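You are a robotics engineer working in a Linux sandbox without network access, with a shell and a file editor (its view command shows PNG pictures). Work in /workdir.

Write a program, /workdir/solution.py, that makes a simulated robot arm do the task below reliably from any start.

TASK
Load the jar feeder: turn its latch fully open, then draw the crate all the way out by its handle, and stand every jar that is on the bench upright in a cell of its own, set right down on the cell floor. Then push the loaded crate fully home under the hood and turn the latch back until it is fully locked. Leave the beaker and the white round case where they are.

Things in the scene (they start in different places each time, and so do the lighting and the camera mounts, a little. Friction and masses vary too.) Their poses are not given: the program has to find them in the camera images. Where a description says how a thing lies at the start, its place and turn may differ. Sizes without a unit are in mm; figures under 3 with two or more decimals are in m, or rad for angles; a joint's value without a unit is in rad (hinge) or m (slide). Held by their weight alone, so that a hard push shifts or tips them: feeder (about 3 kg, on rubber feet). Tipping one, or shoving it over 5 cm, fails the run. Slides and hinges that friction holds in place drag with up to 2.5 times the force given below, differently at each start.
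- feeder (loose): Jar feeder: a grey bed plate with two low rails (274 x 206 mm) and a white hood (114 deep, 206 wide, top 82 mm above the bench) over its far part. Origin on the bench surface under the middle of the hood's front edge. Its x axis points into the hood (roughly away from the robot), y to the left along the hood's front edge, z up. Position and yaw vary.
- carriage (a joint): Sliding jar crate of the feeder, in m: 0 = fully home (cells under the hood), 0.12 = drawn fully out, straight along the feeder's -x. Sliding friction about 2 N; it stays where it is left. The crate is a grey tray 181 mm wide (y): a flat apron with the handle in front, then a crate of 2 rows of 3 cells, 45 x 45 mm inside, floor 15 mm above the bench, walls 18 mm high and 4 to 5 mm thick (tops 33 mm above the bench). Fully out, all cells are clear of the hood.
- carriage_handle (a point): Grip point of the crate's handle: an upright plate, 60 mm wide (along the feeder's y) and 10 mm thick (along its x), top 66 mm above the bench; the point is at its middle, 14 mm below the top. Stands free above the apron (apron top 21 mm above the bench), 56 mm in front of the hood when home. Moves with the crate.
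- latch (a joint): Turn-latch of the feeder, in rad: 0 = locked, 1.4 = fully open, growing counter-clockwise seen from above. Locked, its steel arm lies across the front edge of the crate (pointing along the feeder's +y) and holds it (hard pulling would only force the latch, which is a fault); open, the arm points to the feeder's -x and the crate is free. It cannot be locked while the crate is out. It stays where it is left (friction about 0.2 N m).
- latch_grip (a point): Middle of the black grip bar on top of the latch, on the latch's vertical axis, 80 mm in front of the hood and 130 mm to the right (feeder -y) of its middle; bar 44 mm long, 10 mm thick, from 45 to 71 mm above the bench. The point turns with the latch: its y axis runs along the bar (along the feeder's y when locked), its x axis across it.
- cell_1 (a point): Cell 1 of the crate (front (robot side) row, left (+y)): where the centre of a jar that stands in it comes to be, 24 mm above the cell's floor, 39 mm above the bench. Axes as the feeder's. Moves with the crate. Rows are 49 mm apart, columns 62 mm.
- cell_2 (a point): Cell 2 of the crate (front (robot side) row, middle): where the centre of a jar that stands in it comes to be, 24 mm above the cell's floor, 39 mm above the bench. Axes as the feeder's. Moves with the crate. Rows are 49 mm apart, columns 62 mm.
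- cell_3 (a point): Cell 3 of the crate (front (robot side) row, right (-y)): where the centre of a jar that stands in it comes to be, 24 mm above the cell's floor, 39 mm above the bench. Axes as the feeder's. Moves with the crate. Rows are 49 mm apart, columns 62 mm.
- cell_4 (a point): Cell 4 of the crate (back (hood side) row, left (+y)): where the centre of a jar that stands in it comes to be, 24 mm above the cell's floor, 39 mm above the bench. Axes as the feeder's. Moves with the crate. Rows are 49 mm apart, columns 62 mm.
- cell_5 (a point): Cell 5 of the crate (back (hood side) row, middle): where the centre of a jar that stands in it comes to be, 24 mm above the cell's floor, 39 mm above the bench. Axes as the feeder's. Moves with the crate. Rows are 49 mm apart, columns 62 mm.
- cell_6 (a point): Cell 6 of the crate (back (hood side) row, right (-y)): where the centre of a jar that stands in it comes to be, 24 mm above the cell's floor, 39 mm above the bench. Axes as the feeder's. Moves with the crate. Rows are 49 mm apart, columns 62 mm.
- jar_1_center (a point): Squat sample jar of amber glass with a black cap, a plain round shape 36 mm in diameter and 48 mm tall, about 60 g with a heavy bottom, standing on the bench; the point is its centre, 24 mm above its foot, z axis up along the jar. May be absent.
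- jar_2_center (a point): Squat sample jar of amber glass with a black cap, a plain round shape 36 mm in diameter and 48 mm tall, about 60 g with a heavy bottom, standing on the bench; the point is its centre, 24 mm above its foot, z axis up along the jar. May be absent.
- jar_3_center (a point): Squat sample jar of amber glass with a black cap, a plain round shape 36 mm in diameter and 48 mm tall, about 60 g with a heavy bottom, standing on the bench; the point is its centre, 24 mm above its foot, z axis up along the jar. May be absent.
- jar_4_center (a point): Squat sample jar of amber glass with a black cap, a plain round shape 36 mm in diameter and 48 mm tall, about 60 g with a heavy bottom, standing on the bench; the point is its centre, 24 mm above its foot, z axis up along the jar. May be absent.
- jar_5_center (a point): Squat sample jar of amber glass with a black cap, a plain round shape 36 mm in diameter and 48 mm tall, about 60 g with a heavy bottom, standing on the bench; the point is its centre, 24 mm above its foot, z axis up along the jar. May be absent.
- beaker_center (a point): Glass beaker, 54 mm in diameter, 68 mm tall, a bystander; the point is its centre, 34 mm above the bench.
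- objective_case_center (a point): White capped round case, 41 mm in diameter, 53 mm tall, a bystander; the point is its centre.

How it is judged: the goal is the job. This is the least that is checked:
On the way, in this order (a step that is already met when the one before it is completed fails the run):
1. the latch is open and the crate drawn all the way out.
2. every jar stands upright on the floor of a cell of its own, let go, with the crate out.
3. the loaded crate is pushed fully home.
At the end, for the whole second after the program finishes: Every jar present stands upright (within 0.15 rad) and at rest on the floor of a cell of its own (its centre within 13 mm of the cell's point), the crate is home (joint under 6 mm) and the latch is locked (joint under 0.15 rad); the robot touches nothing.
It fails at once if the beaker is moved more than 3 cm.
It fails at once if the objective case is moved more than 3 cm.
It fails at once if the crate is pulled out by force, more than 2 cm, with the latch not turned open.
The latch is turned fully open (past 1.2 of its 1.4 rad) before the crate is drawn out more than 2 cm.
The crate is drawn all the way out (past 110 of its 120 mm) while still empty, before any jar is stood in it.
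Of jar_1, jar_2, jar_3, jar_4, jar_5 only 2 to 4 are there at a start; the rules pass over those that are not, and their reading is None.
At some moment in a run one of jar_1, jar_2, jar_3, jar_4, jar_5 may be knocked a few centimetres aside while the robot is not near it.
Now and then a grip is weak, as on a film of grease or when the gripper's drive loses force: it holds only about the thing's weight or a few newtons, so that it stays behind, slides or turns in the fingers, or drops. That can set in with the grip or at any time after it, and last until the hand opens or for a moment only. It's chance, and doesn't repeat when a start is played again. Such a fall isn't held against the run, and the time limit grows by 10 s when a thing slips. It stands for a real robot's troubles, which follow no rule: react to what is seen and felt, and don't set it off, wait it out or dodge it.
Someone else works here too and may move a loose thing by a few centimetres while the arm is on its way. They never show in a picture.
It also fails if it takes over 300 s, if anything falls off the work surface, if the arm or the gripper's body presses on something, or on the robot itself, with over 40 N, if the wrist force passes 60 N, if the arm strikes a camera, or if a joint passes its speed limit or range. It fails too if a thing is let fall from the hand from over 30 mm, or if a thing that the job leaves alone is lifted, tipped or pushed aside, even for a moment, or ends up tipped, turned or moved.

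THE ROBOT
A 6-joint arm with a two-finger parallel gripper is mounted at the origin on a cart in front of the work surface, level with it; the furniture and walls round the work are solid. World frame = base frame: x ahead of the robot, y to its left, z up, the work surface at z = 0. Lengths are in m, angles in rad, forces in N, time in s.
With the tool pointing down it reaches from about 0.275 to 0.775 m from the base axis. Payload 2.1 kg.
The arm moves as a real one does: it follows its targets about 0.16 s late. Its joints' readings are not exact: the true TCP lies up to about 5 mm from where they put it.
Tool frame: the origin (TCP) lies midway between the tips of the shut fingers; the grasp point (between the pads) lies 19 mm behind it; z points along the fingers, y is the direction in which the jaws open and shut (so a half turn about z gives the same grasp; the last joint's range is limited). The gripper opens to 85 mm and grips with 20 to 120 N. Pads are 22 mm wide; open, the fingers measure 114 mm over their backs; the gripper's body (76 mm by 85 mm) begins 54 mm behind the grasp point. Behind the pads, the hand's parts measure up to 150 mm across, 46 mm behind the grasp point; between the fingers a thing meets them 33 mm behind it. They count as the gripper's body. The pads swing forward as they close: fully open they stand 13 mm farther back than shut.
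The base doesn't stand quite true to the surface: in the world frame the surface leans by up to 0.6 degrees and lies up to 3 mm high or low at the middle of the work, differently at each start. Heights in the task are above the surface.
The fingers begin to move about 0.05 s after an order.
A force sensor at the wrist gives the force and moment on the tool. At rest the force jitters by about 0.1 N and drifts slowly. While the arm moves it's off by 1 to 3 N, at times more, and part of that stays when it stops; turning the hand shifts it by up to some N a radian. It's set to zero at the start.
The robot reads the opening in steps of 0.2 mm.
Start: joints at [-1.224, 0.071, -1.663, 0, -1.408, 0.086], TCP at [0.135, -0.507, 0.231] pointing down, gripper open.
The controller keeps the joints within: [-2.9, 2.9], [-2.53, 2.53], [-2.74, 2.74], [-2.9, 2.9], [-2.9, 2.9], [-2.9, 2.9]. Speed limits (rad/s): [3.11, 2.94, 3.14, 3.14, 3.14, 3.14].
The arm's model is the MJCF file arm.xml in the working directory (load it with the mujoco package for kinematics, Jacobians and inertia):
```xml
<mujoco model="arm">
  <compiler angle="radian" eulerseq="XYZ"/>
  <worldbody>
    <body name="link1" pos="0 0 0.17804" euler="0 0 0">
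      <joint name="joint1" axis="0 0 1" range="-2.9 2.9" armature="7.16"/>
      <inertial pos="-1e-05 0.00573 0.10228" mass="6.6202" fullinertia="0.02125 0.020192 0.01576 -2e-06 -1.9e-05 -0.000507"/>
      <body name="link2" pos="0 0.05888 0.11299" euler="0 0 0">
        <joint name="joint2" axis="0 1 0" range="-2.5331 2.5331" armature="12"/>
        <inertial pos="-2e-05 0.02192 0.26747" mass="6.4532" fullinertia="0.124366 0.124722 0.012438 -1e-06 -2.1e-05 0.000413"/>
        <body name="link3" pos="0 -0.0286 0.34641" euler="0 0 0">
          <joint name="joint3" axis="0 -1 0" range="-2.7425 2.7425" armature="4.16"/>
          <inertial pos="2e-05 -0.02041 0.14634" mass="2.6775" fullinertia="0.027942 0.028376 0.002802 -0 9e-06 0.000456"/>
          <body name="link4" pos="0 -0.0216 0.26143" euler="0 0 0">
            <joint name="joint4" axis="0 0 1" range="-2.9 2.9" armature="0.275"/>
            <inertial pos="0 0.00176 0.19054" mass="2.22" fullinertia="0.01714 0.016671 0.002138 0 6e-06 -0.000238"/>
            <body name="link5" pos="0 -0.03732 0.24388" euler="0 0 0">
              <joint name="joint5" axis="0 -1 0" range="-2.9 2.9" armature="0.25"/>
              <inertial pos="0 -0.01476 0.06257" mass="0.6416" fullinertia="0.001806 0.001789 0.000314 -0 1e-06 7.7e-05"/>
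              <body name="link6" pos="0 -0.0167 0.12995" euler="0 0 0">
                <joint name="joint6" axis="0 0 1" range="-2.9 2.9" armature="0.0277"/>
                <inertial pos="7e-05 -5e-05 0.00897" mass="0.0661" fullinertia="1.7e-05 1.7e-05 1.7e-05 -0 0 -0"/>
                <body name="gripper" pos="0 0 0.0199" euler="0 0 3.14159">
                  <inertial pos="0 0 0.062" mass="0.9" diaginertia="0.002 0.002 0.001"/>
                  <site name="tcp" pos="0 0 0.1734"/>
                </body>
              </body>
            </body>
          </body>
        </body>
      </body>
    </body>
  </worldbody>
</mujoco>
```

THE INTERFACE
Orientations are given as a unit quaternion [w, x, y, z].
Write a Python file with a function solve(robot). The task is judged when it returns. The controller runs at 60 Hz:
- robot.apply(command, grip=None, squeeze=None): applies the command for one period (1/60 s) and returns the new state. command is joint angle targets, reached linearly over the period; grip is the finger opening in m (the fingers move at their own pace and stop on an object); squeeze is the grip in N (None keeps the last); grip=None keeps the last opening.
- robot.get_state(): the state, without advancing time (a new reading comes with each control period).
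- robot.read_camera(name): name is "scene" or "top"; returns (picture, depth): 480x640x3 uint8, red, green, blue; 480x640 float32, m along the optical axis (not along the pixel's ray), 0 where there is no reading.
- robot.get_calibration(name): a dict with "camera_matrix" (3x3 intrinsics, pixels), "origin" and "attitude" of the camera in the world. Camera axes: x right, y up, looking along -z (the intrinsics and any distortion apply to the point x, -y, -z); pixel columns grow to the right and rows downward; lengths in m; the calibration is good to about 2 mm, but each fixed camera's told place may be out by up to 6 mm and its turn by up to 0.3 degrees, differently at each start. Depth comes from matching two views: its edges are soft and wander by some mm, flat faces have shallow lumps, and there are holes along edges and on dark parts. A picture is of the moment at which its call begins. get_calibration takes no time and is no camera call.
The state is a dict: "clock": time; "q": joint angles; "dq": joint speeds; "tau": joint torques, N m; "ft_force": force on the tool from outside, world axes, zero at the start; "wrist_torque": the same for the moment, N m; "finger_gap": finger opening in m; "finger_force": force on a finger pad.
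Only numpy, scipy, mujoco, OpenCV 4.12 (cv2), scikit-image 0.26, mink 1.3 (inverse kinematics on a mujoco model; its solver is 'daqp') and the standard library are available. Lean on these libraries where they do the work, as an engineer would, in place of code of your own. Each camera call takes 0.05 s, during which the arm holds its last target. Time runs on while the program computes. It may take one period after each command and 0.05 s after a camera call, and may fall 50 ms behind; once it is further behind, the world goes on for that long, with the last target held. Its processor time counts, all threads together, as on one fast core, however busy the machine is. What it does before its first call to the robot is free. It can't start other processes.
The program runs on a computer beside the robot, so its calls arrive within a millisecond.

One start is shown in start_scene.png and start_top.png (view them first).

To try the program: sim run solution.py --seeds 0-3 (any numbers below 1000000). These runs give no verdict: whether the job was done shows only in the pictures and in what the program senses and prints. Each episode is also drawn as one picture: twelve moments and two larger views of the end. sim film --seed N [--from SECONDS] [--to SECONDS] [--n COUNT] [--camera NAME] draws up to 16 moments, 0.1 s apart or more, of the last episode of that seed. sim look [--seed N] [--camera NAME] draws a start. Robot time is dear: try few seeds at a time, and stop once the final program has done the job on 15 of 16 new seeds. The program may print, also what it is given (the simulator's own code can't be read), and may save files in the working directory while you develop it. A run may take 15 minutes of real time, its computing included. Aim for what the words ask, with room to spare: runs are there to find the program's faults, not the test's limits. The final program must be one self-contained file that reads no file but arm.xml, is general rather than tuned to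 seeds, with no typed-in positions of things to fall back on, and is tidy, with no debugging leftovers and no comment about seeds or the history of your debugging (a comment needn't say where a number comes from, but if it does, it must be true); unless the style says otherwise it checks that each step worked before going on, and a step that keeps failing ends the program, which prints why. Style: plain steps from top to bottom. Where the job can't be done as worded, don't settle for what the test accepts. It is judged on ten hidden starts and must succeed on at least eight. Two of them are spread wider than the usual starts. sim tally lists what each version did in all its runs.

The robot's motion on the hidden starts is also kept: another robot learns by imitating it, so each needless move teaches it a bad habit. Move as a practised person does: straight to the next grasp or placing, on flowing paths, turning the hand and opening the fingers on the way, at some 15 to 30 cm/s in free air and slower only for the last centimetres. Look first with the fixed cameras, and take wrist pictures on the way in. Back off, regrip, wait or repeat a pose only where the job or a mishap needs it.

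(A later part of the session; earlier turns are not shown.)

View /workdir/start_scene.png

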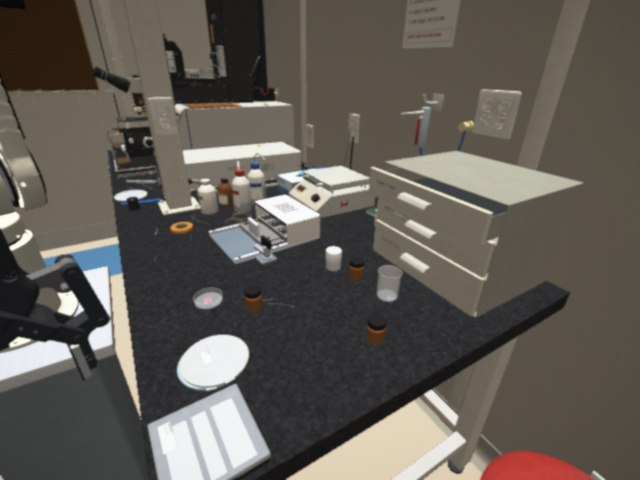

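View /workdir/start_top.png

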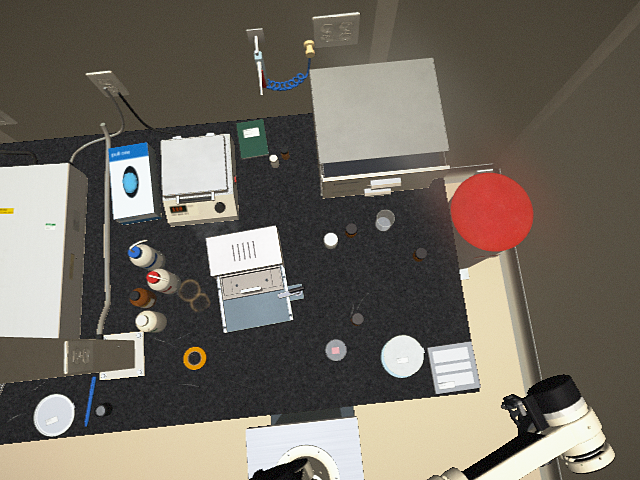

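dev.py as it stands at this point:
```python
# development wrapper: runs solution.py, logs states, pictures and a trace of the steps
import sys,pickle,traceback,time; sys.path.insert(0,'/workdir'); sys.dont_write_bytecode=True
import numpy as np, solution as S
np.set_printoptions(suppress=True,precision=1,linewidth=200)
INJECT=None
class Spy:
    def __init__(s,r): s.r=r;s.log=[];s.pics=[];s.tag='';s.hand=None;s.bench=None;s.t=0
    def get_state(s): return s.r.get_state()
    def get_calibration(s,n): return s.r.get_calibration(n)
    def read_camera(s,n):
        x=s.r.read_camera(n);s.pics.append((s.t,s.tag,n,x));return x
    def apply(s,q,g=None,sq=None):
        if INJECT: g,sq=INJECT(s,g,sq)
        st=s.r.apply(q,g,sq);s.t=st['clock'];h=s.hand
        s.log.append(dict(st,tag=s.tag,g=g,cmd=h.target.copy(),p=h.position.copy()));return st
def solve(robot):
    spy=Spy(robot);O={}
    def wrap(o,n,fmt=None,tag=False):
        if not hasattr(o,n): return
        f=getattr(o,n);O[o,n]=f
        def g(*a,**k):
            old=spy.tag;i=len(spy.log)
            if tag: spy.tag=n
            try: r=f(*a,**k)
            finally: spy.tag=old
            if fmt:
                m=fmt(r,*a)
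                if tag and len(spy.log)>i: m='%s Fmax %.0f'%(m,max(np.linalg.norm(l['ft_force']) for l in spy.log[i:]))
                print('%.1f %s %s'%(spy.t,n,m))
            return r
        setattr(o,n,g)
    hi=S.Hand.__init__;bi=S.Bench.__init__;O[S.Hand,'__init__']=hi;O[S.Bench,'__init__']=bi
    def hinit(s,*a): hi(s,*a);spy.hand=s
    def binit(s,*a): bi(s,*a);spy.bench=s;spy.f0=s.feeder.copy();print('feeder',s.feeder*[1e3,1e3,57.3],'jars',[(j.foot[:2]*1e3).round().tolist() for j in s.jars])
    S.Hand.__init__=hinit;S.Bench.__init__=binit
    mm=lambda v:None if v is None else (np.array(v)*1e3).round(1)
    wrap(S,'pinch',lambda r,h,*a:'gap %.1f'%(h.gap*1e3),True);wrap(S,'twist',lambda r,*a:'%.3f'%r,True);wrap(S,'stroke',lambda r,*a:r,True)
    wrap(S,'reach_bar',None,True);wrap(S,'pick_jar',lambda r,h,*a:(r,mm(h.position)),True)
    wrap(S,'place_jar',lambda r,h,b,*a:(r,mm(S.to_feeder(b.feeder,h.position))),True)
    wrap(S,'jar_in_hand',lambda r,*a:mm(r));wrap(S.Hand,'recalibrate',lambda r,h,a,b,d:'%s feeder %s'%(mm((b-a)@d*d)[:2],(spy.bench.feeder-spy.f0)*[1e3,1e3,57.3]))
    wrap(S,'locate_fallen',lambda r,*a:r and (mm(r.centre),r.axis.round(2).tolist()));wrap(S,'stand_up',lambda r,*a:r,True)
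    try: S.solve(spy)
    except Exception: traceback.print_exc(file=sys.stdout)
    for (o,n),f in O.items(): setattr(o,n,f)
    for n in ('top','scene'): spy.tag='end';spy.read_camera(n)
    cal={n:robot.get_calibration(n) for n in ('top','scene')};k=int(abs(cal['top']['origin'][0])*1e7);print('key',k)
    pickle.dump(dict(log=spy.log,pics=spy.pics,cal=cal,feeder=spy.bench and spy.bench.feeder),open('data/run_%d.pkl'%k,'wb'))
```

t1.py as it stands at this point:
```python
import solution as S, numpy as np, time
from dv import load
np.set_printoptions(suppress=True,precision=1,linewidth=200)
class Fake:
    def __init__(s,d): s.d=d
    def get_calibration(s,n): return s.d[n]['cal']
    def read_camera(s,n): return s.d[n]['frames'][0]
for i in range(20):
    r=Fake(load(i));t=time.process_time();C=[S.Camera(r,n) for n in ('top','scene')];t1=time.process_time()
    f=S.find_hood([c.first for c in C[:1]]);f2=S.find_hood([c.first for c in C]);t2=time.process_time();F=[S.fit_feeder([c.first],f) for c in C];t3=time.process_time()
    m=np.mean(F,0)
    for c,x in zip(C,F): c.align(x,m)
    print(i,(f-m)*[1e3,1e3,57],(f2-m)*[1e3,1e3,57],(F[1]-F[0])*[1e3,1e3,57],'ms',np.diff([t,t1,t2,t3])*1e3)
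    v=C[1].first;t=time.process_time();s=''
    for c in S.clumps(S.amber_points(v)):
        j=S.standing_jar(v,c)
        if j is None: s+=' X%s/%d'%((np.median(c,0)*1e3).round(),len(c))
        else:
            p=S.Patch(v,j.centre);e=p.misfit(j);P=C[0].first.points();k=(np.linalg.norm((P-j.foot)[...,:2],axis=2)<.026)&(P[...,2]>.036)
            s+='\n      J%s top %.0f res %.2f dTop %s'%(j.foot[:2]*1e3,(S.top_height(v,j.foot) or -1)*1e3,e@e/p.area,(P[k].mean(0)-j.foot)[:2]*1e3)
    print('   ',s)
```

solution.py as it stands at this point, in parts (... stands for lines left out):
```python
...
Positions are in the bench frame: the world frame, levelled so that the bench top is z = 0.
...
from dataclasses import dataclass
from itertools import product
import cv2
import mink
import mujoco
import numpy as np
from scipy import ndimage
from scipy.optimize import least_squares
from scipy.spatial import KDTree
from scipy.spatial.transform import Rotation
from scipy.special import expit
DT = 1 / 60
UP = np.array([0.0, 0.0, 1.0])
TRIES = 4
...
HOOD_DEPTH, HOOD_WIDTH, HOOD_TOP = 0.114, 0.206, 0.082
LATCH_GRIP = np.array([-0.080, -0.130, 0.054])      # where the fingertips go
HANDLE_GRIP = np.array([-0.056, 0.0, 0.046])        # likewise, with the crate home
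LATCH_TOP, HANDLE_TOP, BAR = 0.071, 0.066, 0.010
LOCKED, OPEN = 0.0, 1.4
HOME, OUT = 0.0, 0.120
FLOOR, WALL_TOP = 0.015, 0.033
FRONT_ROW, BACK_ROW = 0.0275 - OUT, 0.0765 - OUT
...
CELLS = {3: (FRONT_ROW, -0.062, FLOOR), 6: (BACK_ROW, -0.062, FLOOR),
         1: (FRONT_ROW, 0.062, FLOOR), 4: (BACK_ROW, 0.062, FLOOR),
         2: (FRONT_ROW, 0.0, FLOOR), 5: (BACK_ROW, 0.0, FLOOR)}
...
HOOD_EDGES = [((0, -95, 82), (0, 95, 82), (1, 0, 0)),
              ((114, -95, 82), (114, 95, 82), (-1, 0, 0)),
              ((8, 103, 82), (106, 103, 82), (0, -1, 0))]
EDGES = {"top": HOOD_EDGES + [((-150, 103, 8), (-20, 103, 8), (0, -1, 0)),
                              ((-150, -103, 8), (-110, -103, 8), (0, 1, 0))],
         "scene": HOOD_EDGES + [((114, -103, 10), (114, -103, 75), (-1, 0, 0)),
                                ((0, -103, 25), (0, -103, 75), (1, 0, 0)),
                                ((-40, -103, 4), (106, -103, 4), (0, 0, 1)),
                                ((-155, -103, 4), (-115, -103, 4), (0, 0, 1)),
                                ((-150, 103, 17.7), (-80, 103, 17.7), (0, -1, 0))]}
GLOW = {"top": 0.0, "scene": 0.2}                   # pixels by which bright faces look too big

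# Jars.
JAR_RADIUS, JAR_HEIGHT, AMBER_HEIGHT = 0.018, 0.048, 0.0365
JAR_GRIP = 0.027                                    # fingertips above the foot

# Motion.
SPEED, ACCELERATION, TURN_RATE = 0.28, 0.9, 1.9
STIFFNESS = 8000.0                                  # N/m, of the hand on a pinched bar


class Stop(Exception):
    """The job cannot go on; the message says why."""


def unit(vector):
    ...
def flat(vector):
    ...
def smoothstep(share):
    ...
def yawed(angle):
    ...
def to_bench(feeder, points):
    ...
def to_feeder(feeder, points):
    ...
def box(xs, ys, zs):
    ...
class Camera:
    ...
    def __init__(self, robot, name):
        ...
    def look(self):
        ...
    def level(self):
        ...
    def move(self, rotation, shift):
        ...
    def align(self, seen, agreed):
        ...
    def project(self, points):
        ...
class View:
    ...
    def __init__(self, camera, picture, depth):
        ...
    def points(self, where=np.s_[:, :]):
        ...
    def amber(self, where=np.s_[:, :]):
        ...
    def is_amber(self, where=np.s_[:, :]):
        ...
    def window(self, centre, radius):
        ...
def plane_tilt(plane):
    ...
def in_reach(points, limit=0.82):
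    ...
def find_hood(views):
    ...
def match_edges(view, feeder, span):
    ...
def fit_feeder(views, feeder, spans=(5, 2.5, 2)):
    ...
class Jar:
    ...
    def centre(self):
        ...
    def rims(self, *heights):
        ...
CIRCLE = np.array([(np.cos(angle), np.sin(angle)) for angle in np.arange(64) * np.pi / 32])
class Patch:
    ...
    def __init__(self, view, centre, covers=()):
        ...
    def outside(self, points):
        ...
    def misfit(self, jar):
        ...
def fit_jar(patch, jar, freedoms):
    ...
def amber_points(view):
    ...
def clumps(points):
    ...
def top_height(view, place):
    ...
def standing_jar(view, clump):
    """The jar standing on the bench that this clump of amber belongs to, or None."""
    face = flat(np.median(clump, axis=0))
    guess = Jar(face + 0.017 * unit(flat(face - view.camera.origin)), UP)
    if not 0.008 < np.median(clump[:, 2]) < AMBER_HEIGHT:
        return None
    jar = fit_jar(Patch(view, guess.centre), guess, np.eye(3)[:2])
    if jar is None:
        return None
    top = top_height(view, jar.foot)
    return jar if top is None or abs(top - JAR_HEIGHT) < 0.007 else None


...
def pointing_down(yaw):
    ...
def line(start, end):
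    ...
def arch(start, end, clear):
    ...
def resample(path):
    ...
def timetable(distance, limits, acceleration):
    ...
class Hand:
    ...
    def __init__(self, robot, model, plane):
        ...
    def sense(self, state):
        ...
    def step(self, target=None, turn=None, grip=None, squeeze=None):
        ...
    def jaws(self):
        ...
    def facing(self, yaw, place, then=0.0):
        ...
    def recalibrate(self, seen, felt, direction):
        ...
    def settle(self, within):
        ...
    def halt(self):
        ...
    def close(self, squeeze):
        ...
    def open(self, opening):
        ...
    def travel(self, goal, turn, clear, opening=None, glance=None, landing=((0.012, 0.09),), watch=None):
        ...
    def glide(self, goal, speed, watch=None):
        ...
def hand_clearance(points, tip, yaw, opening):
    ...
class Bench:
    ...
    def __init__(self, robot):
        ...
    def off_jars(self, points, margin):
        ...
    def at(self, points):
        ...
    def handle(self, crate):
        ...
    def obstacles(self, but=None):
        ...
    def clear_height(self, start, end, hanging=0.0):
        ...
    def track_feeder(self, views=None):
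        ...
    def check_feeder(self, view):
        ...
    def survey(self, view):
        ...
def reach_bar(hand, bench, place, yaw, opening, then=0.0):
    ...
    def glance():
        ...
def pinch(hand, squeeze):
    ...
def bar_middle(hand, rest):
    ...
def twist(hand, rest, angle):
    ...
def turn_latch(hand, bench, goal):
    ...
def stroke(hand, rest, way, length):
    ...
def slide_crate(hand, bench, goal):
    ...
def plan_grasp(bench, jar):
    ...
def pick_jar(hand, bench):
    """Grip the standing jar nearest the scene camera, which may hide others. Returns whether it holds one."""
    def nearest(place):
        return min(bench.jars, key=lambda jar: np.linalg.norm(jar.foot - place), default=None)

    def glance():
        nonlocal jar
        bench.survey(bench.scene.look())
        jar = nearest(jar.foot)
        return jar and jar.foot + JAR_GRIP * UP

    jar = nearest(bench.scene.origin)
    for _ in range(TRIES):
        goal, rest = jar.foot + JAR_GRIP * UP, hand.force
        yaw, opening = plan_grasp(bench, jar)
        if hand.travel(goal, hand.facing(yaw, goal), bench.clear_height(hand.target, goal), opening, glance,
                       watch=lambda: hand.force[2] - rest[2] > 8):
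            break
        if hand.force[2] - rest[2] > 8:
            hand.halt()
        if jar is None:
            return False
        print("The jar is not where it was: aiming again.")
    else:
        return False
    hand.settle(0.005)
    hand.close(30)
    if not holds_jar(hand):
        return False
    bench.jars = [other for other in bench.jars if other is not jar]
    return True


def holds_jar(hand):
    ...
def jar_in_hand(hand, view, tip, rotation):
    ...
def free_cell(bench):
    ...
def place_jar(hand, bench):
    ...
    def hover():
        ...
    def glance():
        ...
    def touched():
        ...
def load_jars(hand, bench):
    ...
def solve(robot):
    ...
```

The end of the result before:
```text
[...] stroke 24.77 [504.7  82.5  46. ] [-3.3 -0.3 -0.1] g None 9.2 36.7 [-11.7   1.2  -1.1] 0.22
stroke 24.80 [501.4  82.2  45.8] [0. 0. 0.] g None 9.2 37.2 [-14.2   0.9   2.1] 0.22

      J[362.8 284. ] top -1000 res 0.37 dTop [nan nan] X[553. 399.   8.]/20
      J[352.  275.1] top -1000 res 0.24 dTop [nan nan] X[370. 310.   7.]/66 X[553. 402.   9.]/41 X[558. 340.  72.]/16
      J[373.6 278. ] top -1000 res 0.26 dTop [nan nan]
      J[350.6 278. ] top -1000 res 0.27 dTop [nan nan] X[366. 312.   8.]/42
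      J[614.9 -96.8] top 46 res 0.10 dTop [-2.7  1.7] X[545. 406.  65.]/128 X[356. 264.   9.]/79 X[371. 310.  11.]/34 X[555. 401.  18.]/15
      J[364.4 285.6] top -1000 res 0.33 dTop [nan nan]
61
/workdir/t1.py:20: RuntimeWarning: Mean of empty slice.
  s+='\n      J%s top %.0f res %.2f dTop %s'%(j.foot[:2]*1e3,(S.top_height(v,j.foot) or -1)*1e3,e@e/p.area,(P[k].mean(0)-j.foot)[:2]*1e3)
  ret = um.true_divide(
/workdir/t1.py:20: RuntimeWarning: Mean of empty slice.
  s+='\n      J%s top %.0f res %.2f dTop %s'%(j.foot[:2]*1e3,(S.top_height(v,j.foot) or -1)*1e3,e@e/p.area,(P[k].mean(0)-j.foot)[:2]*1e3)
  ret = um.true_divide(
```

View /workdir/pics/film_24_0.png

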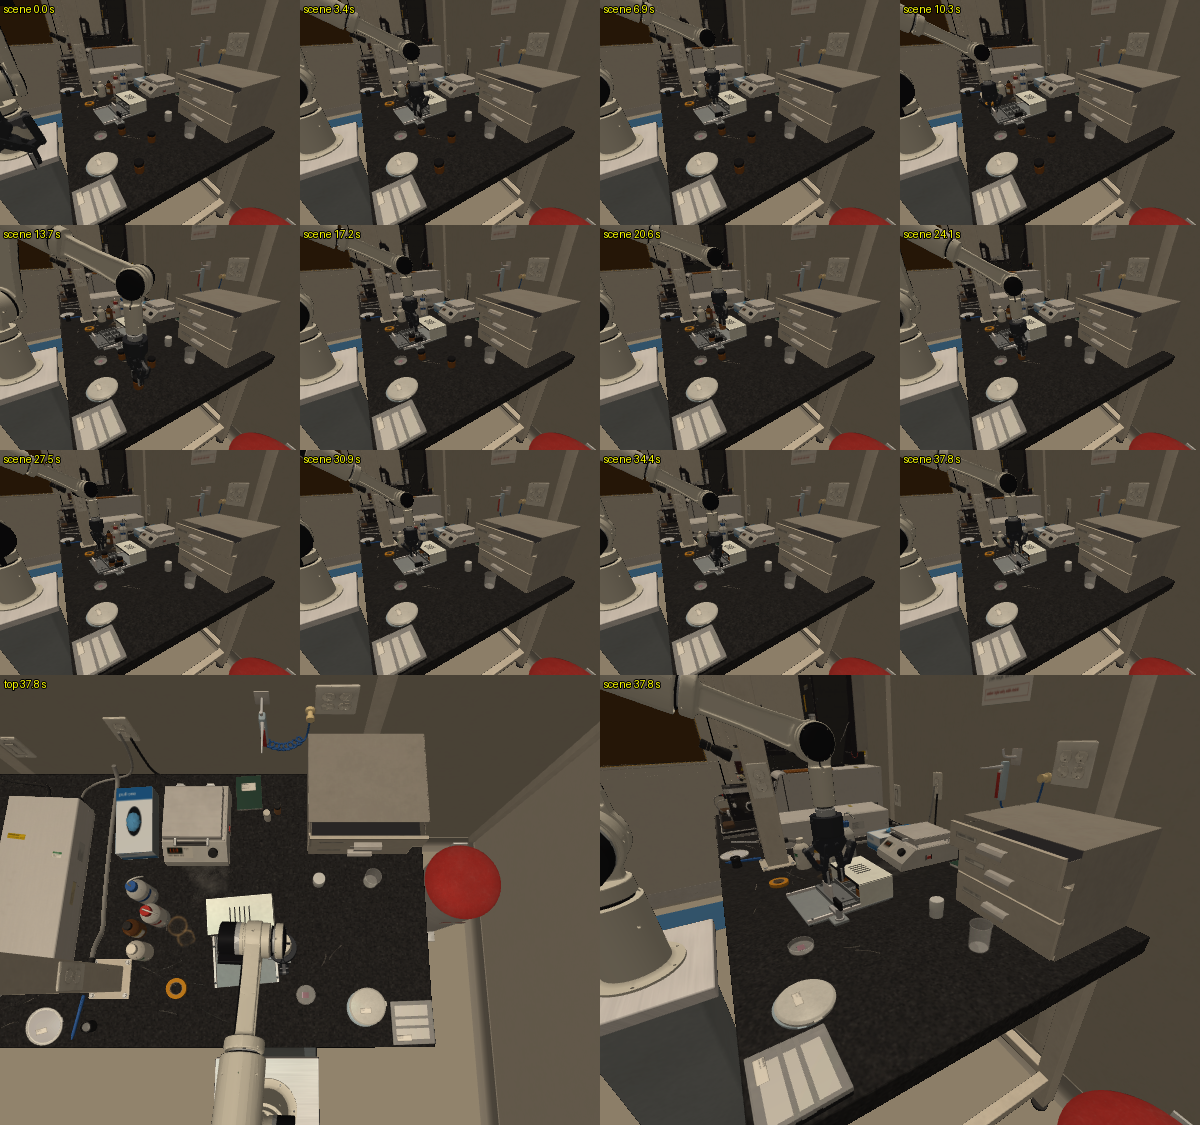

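```bash
cd /workdir; python - <<'E'
s=open('solution.py').read()
s=s.replace("STIFFNESS = 8000.0 ","STIFFNESS = 25000.0")
s=s.replace("    if not 0.008 < np.median(clump[:, 2]) < AMBER_HEIGHT:","    if not 0.021 < np.percentile(clump[:, 2], 90) < JAR_HEIGHT:")
s=s.replace("hand.close(30)","hand.close(25)")
open('solution.py','w').write(s)
s=open('dev.py').read()
s=s.replace("    try: S.solve(spy)","""    sc=S.stroke;O[S,'stroke']=O[S,'stroke']
    def st(h,rest,way,l):
        b=spy.bench
        if b.filled:
            v=b.top.look();out=[]
            for c in sorted(b.filled):
                X,Y=np.meshgrid(*[np.arange(-.026,.0261,.0005)]*2);uv=b.top.project(b.at(np.stack([X,Y,X*0+.048],-1)+S.CELLS[c]))
                g=S.ndimage.map_coordinates(v.grey,[uv[...,1],uv[...,0]],order=1);r=S.ndimage.map_coordinates(v.redness,[uv[...,1],uv[...,0]],order=1)
                m=(g<(np.median(g[40:64,40:64])+np.percentile(g,85))/2)&(r<22);m=S.ndimage.binary_opening(m,iterations=10)
                out.append((c,mm([X[m].mean(),Y[m].mean()]).tolist()) if 3300<m.sum()<4900 else (c,None))
            print('   lids',out)
        return sc(h,rest,way,l)
    S.stroke=st
    try: S.solve(spy)""")
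open('dev.py','w').write(s)
E
python t1.py 2>&1| grep  "J\[" | grep -E "top -|res 0.[1-9]";python t1.py | grep -c "J\["; sim run dev.py --seeds 9,12,13,14,15,6 | grep -v drawn
```

```text
      J[614.9 -96.8] top 46 res 0.10 dTop [-2.7  1.7] X[545. 406.  65.]/128 X[356. 264.   9.]/79 X[371. 310.  11.]/34 X[555. 401.  18.]/15
56
seed 9: stopped at 28.61 s: the arm or the gripper's body pressed on something with over 40 N (gripper body on feeder_c5) (28.61 s, 0.06 s of it while the program computed)
  peaks (forces smoothed over 0.04 s; joint_speed as a share of its limit): {'wrist_N': 31.27, 'joint_speed': 0.68}; upsets: ['jar_1 was moved 22 mm at 11.6 s']
  printed:
    feeder [497.8 164.8  32. ] jars [[470.0, -324.0], [435.0, -121.0], [642.0, -151.0]]
    4.2 pinch gap 8.9 Fmax 13
    4.2 recalibrate [2.5 1.6] feeder [0. 0. 0.]
    6.1 twist 1.411 Fmax 9
    6.1 recalibrate [-0.3  0.7] feeder [-0.1 -0.   0. ]
    8.6 pinch gap 9.2 Fmax 18
    10.1 stroke True Fmax 15
    10.2 recalibrate [-0.1 -0. ] feeder [-0.2 -0.  -0.1]
    The jar is not where it was: aiming again.
    13.3 pick_jar (True, array([ 450.7, -334.4,   27.5])) Fmax 11
    15.3 jar_in_hand [ -0.6  -0.4 -25.2]
    16.6 place_jar (True, array([-91.4, -62.2,  41.1])) Fmax 27
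    18.5 pick_jar (True, array([ 435.6, -121.4,   28. ])) Fmax 14
    19.9 jar_in_hand [ -0.2  -0.2 -25.4]
    21.1 place_jar (True, array([-42.7, -62.2,  42.2])) Fmax 25
    23.5 pick_jar (True, array([ 642.7, -150.9,   28.1])) Fmax 13
    25.6 jar_in_hand [  1.1   0.7 -27.4]
    27.0 place_jar (True, array([-93.5,  62. ,  41.8])) Fmax 28
seed 12: ran (43.81 s, 0.16 s of it while the program computed)
  peaks (forces smoothed over 0.04 s; joint_speed as a share of its limit): {'wrist_N': 23.47, 'joint_speed': 0.69}; upsets: ['jar_2 knocked at 16.7 s']
  printed:
    feeder [515.3  63.2  -4.8] jars [[509.0, -375.0], [384.0, -183.0], [598.0, -187.0], [615.0, -97.0]]
    3.9 pinch gap 8.9 Fmax 8
    3.9 recalibrate [ 2.7 -0.2] feeder [0. 0. 0.]
    5.9 twist 1.426 Fmax 2
    5.9 recalibrate [-0.1 -0.3] feeder [-0.  0. -0.]
    8.4 pinch gap 9.2 Fmax 17
    10.1 stroke True Fmax 17
    10.1 recalibrate [-0.6  0. ] feeder [-0.1  0.1 -0. ]
    13.2 pick_jar (True, array([ 509.4, -375. ,   28.1])) Fmax 13
    15.7 jar_in_hand None
    17.0 place_jar (True, array([-92. , -61.9,  42.3])) Fmax 30
    19.0 pick_jar (True, array([ 384.8, -183.2,   28.1])) Fmax 15
    20.3 jar_in_hand None
    21.7 place_jar (True, array([-43. , -62. ,  42.6])) Fmax 28
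    23.9 pick_jar (True, array([ 598.8, -186.8,   28.2])) Fmax 14
    25.8 jar_in_hand None
    27.2 place_jar (True, array([-92.1,  62.1,  42.5])) Fmax 28
    29.8 pick_jar (True, array([687.9, -87.6,  28.2])) Fmax 13
    31.5 jar_in_hand [  0.6  -0.1 -27.8]
    32.9 place_jar (True, array([-43.8,  62.1,  42.5])) Fmax 26
    35.5 pinch gap 9.2 Fmax 12
       lids [(1, [0.8, -1.5]), (3, [-1.2, -1.0]), (4, [-0.7, -1.8]), (6, [0.5, -1.7])]
    37.2 stroke True Fmax 16
    37.2 recalibrate [-0.9  0.1] feeder [-0.3 -0.1 -0. ]
    39.7 pinch gap 8.9 Fmax 14
    39.7 recalibrate [0.1 0.5] feeder [-0.3 -0.1 -0. ]
    41.5 twist -1.413 Fmax 13
    41.6 recalibrate [ 1.5 -0.1] feeder [-0.4  0.  -0. ]
    Done: jars in cells [1, 3, 4, 6], crate home, latch locked.
    key 3436461
seed 13: stopped at 14.62 s: the force at the wrist passed 60 N (14.62 s, 0.08 s of it while the program computed)
  peaks (forces smoothed over 0.04 s; joint_speed as a share of its limit): {'wrist_N': 69.05, 'joint_speed': 1.04}; upsets: ['jar_1 was moved 32 mm at 1.8 s']
  printed:
    feeder [620.3 155.9  14.9] jars [[412.0, -243.0], [517.0, -251.0], [596.0, -262.0], [664.0, -243.0]]
    4.3 pinch gap 8.9 Fmax 15
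    4.3 recalibrate [-0.6 -0.2] feeder [0. 0. 0.]
    6.2 twist 1.426 Fmax 6
    6.3 recalibrate [-0.1  1.1] feeder [-0.3 -0.1 -0.1]
    8.8 pinch gap 9.2 Fmax 13
    10.4 stroke True Fmax 14
    10.4 recalibrate [-0.8 -0.2] feeder [ 0.  -0.2  0.1]
    13.1 pick_jar (True, array([ 412.3, -243.3,   28.1])) Fmax 15
seed 14: stopped at 14.42 s: joint 4 passed its speed limit (14.42 s, 0.07 s of it while the program computed)
  peaks (forces smoothed over 0.04 s; joint_speed as a share of its limit): {'wrist_N': 13.78, 'joint_speed': 1.13}
  printed:
    feeder [616.3 -12.7 -15.9] jars [[388.0, -428.0], [403.0, -183.0], [545.0, -263.0], [595.0, -186.0]]
    3.9 pinch gap 8.7 Fmax 7
    3.9 recalibrate [ 5.1 -1.4] feeder [0. 0. 0.]
    5.7 twist 1.414 Fmax 3
    5.7 recalibrate [-0.7 -1.5] feeder [-0.  0.  0.]
    8.2 pinch gap 9.2 Fmax 11
    9.8 stroke True Fmax 12
    9.8 recalibrate [ 0.3 -0.1] feeder [0.1 0.1 0. ]
    12.9 pick_jar (True, array([ 388.4, -428. ,   28. ])) Fmax 13
seed 15: ran (32.57 s, 0.06 s of it while the program computed)
  peaks (forces smoothed over 0.04 s; joint_speed as a share of its limit): {'wrist_N': 20.23, 'joint_speed': 0.67}
  printed:
    feeder [607.1  61.9 -25.5] jars [[450.0, -282.0], [556.0, -232.0]]
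    4.1 pinch gap 8.7 Fmax 10
    4.1 recalibrate [ 1.7 -0.8] feeder [0. 0. 0.]
    6.0 twist 1.421 Fmax 8
    6.0 recalibrate [2.4 3.5] feeder [-0. -0. -0.]
    8.6 pinch gap 9.1 Fmax 16
    10.3 stroke True Fmax 14
    10.3 recalibrate [-1.1  0.5] feeder [-0.  0.  0.]
    13.2 pick_jar (True, array([ 450.6, -281.9,   28.2])) Fmax 15
    14.9 jar_in_hand [  3.5  -1.6 -27.6]
    16.3 place_jar (True, array([-96.1, -61.9,  41.9])) Fmax 26
    18.8 pick_jar (True, array([ 556.9, -231.6,   28.2])) Fmax 14
    20.3 jar_in_hand [  3.1  -1.5 -28. ]
    21.7 place_jar (True, array([-46.7, -61.9,  42. ])) Fmax 23
    24.3 pinch gap 9.1 Fmax 9
       lids [(3, [1.9, -1.1]), (6, [1.0, -1.0])]
    26.0 stroke True Fmax 13
    26.0 recalibrate [-0.4  0.2] feeder [-0.1 -0.1  0.1]
    28.5 pinch gap 8.7 Fmax 10
    28.5 recalibrate [0.4 0.5] feeder [-0.1 -0.1  0.1]
    30.3 twist -1.409 Fmax 7
    30.4 recalibrate [ 0.8 -0.4] feeder [-0.1 -0.1  0. ]
    Done: jars in cells [3, 6], crate home, latch locked.
    key 3489040
seed 6: ran (47.48 s, 0.14 s of it while the program computed)
  peaks (forces smoothed over 0.04 s; joint_speed as a share of its limit): {'wrist_N': 22.06, 'joint_speed': 0.65}; upsets: ['jar_1 knocked at 21.8 s']
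  printed:
    feeder [593.4  99.5 -14.8] jars [[495.0, -412.0], [468.0, -332.0], [653.0, -285.0], [547.0, -143.0]]
    5.7 pinch gap 8.9 Fmax 9
    5.7 recalibrate [ 1.4 -0.4] feeder [0. 0. 0.]
    7.5 twist 1.411 Fmax 7
    7.5 recalibrate [-0.4 -1. ] feeder [-0.  -0.1  0. ]
    10.0 pinch gap 9.2 Fmax 13
    11.6 stroke True Fmax 15
    11.6 recalibrate [ 0.3 -0.1] feeder [-0.1 -0.1  0. ]
    15.0 pick_jar (True, array([ 495.7, -412.4,   28.1])) Fmax 13
    17.3 jar_in_hand [  0.5  -0.1 -25.8]
    18.5 place_jar (True, array([-92.5, -61.8,  42.3])) Fmax 27
    21.2 pick_jar (True, array([ 468.3, -331.7,   28. ])) Fmax 13
    23.2 jar_in_hand [  0.3  -0.1 -25.4]
    24.4 place_jar (True, array([-43.4, -61.8,  42.2])) Fmax 24
    27.1 pick_jar (True, array([ 653.3, -285.3,   28.2])) Fmax 12
    29.5 jar_in_hand [ -0.4   0.1 -26.6]
    30.8 place_jar (True, array([-91.8,  62.2,  42.5])) Fmax 23
    33.2 pick_jar (True, array([561.9, -80.4,  28. ])) Fmax 13
    34.7 jar_in_hand [  1.1  -0.4 -26.9]
    36.4 place_jar (True, array([-44.6,  62.2,  36. ])) Fmax 22
    39.1 pinch gap 9.2 Fmax 11
       lids [(1, [0.0, -1.9]), (3, [1.9, -1.8]), (4, [0.2, -2.0]), (6, [1.5, -1.8])]
    40.7 stroke True Fmax 14
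    40.7 recalibrate [-0.6  0.2] feeder [-0.1 -0.2  0.1]
    43.4 pinch gap 8.9 Fmax 11
    43.4 recalibrate [0.1 0.3] feeder [-0.1 -0.2  0.1]
    45.2 twist -1.412 Fmax 10
    45.2 recalibrate [ 0.5 -0.1] feeder [-0.1 -0.1  0. ]
    Done: jars in cells [1, 3, 4, 6], crate home, latch locked.
    key 3639170
6 run
```

```bash
cd /workdir; sim film --seed 13 --from 13.2 --to 14.7 --n 8; sim film --seed 9 --from 27 --to 28.7 --n 8; sim film --seed 14 --from 13 --to 14.5 --n 8
```

```text
picture: /workdir/pics/part_0_13.png
picture: /workdir/pics/part_1_9.png
picture: /workdir/pics/part_2_14.png
```

View /workdir/pics/part_0_13.png

View /workdir/pics/part_1_9.png

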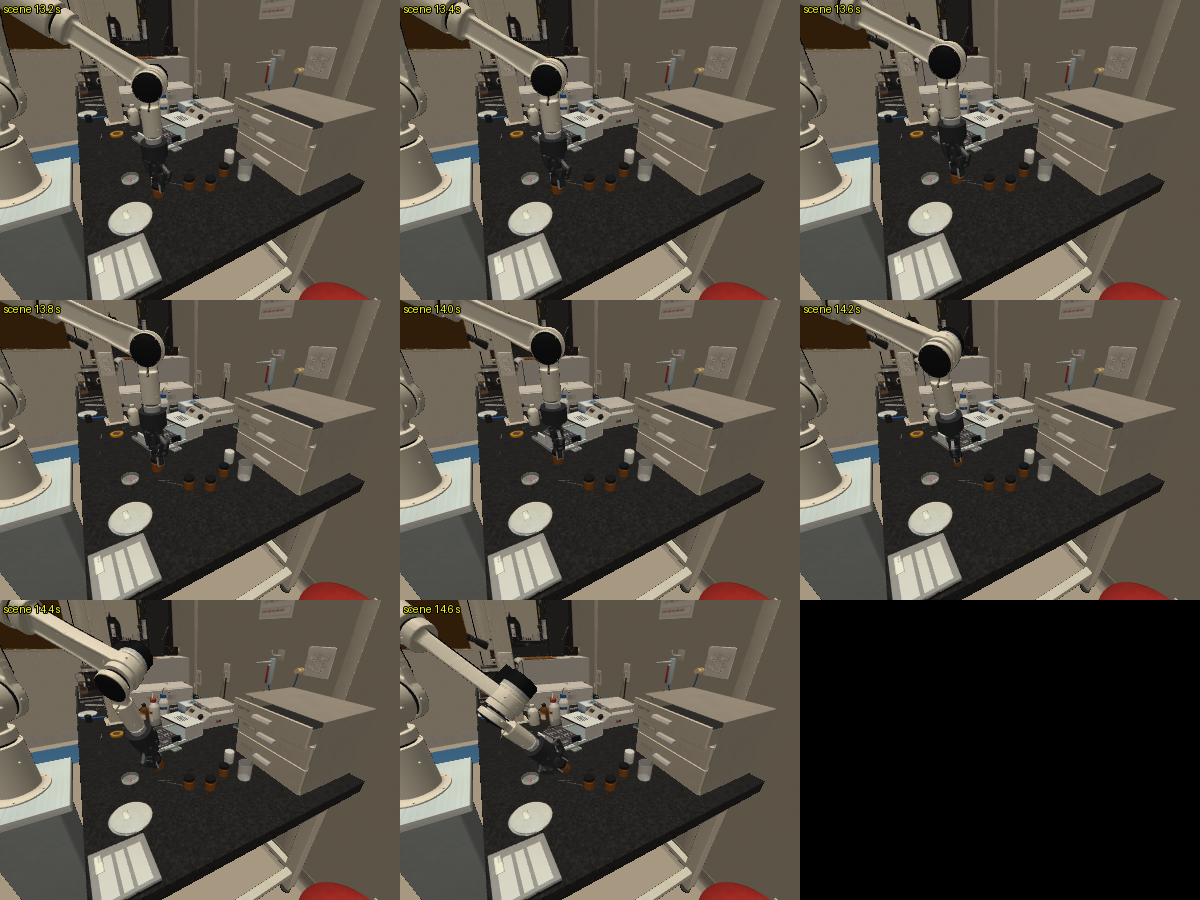

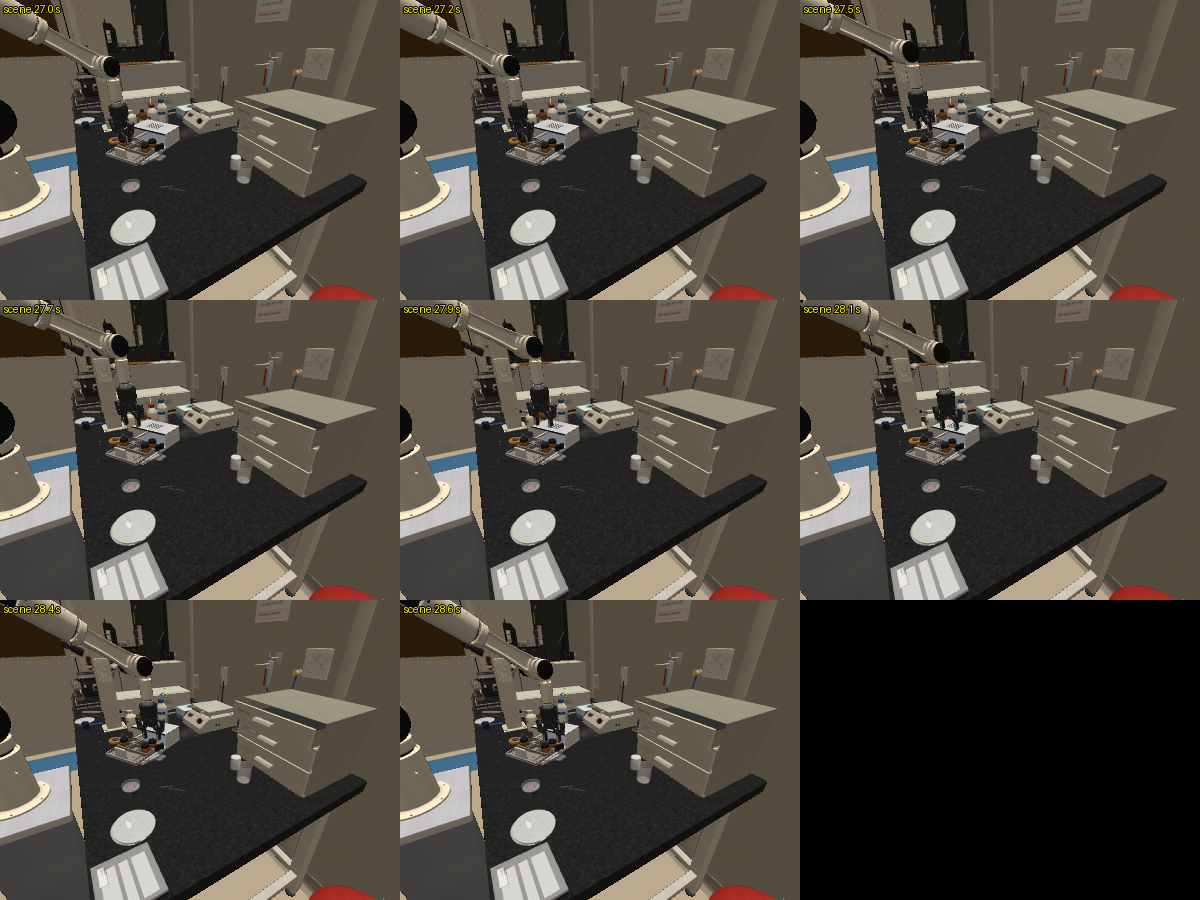

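```bash
cd /workdir; cat > t4.py <<'E'
import mink,numpy as np
from mink.tasks import frame_task as F
from scipy.spatial.transform import Rotation as R
g=np.random.default_rng(0);N=F._native;print(N)
for sgn in (1,-1):
 for e in range(-14,-1):
  w=0;w2=0
  for i in range(3000):
    q=R.from_rotvec(g.normal(size=3)*10.**(e+g.random())).as_quat(scalar_first=True)*sgn;t=g.normal(size=3)*1e-3;T=np.r_[q,t]
    w=max(w,abs(N.se3_jlog(T)-np.eye(6)).max());w2=max(w2,abs(N.se3_rminus(T,np.r_[1.,0,0,0,0,0,0])).max())
  print(sgn,e,'%.3g %.3g'%(w,w2))
E
python t4.py
cat > t5.py <<'E'
exec(open('t3.py').read().split('r=K()')[0]);exec(open('t1.py').read().split('for i in range')[0])
for i in range(20):
  b=S.Bench(Fake(load(i)));r=K();h=S.Hand(r,mujoco.MjModel.from_xml_path('arm.xml'),b.plane);b.crate=S.OUT
  try:
   for j in b.jars:
    for c in S.CELLS.values():
      for p in (j.foot+[0,0,.027],b.at(c)+[0,0,.03]): h.travel(p,h.facing(b.feeder[2]+np.pi/2,p),b.clear_height(h.target,p,.027))
  except SystemExit: pass
  print(i,r.mx,r.n)
E
python t5.py
```

```text
1 -14 0 0.00402
1 -13 0 0.00473
1 -12 0 0.00362
1 -11 0 0.00414
1 -10 0 0.00385
1 -9 0 0.00441
1 -8 0 0.00416
1 -7 0 0.00382
1 -6 0.00199 0.00459
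1 -5 0.00176 0.00353
1 -4 0.0018 0.00361
1 -3 0.016 0.0319
1 -2 0.14 0.279
-1 -14 0 0.00394
-1 -13 0 0.00406
-1 -12 0 0.00412
-1 -11 0 0.00391
-1 -10 0 0.00421
-1 -9 0 0.00382
-1 -8 0 0.0043
-1 -7 0 0.00423
-1 -6 0.00169 0.00457
-1 -5 0.00216 0.00432
-1 -4 0.00188 0.00376
-1 -3 0.018 0.036
-1 -2 0.16 0.318
0 1.2918198904296696 4963
1 0.759553463723468 3240
2 1.0853727226323069 5147
3 1.437444458376581 3848
4 1.1403793654514904 4805
5 0.857301445360209 3162
6 0.7878420142805265 7475
7 0.876314416833206 5114
8 0.6713227877001882 3368
9 1.8277251604693978 4825
10 0.6999138630421314 5347
11 0.7281375904945175 3205
12 0.8308218160605402 6506
13 1.0426658603620764 7100
14 0.9900566686920331 6101
15 0.577775282225268 3427
16 0.8461454923092271 3258
17 0.8085430188088877 5098
18 0.9529148561871481 3417
19 0.9302798714010935 4313
```

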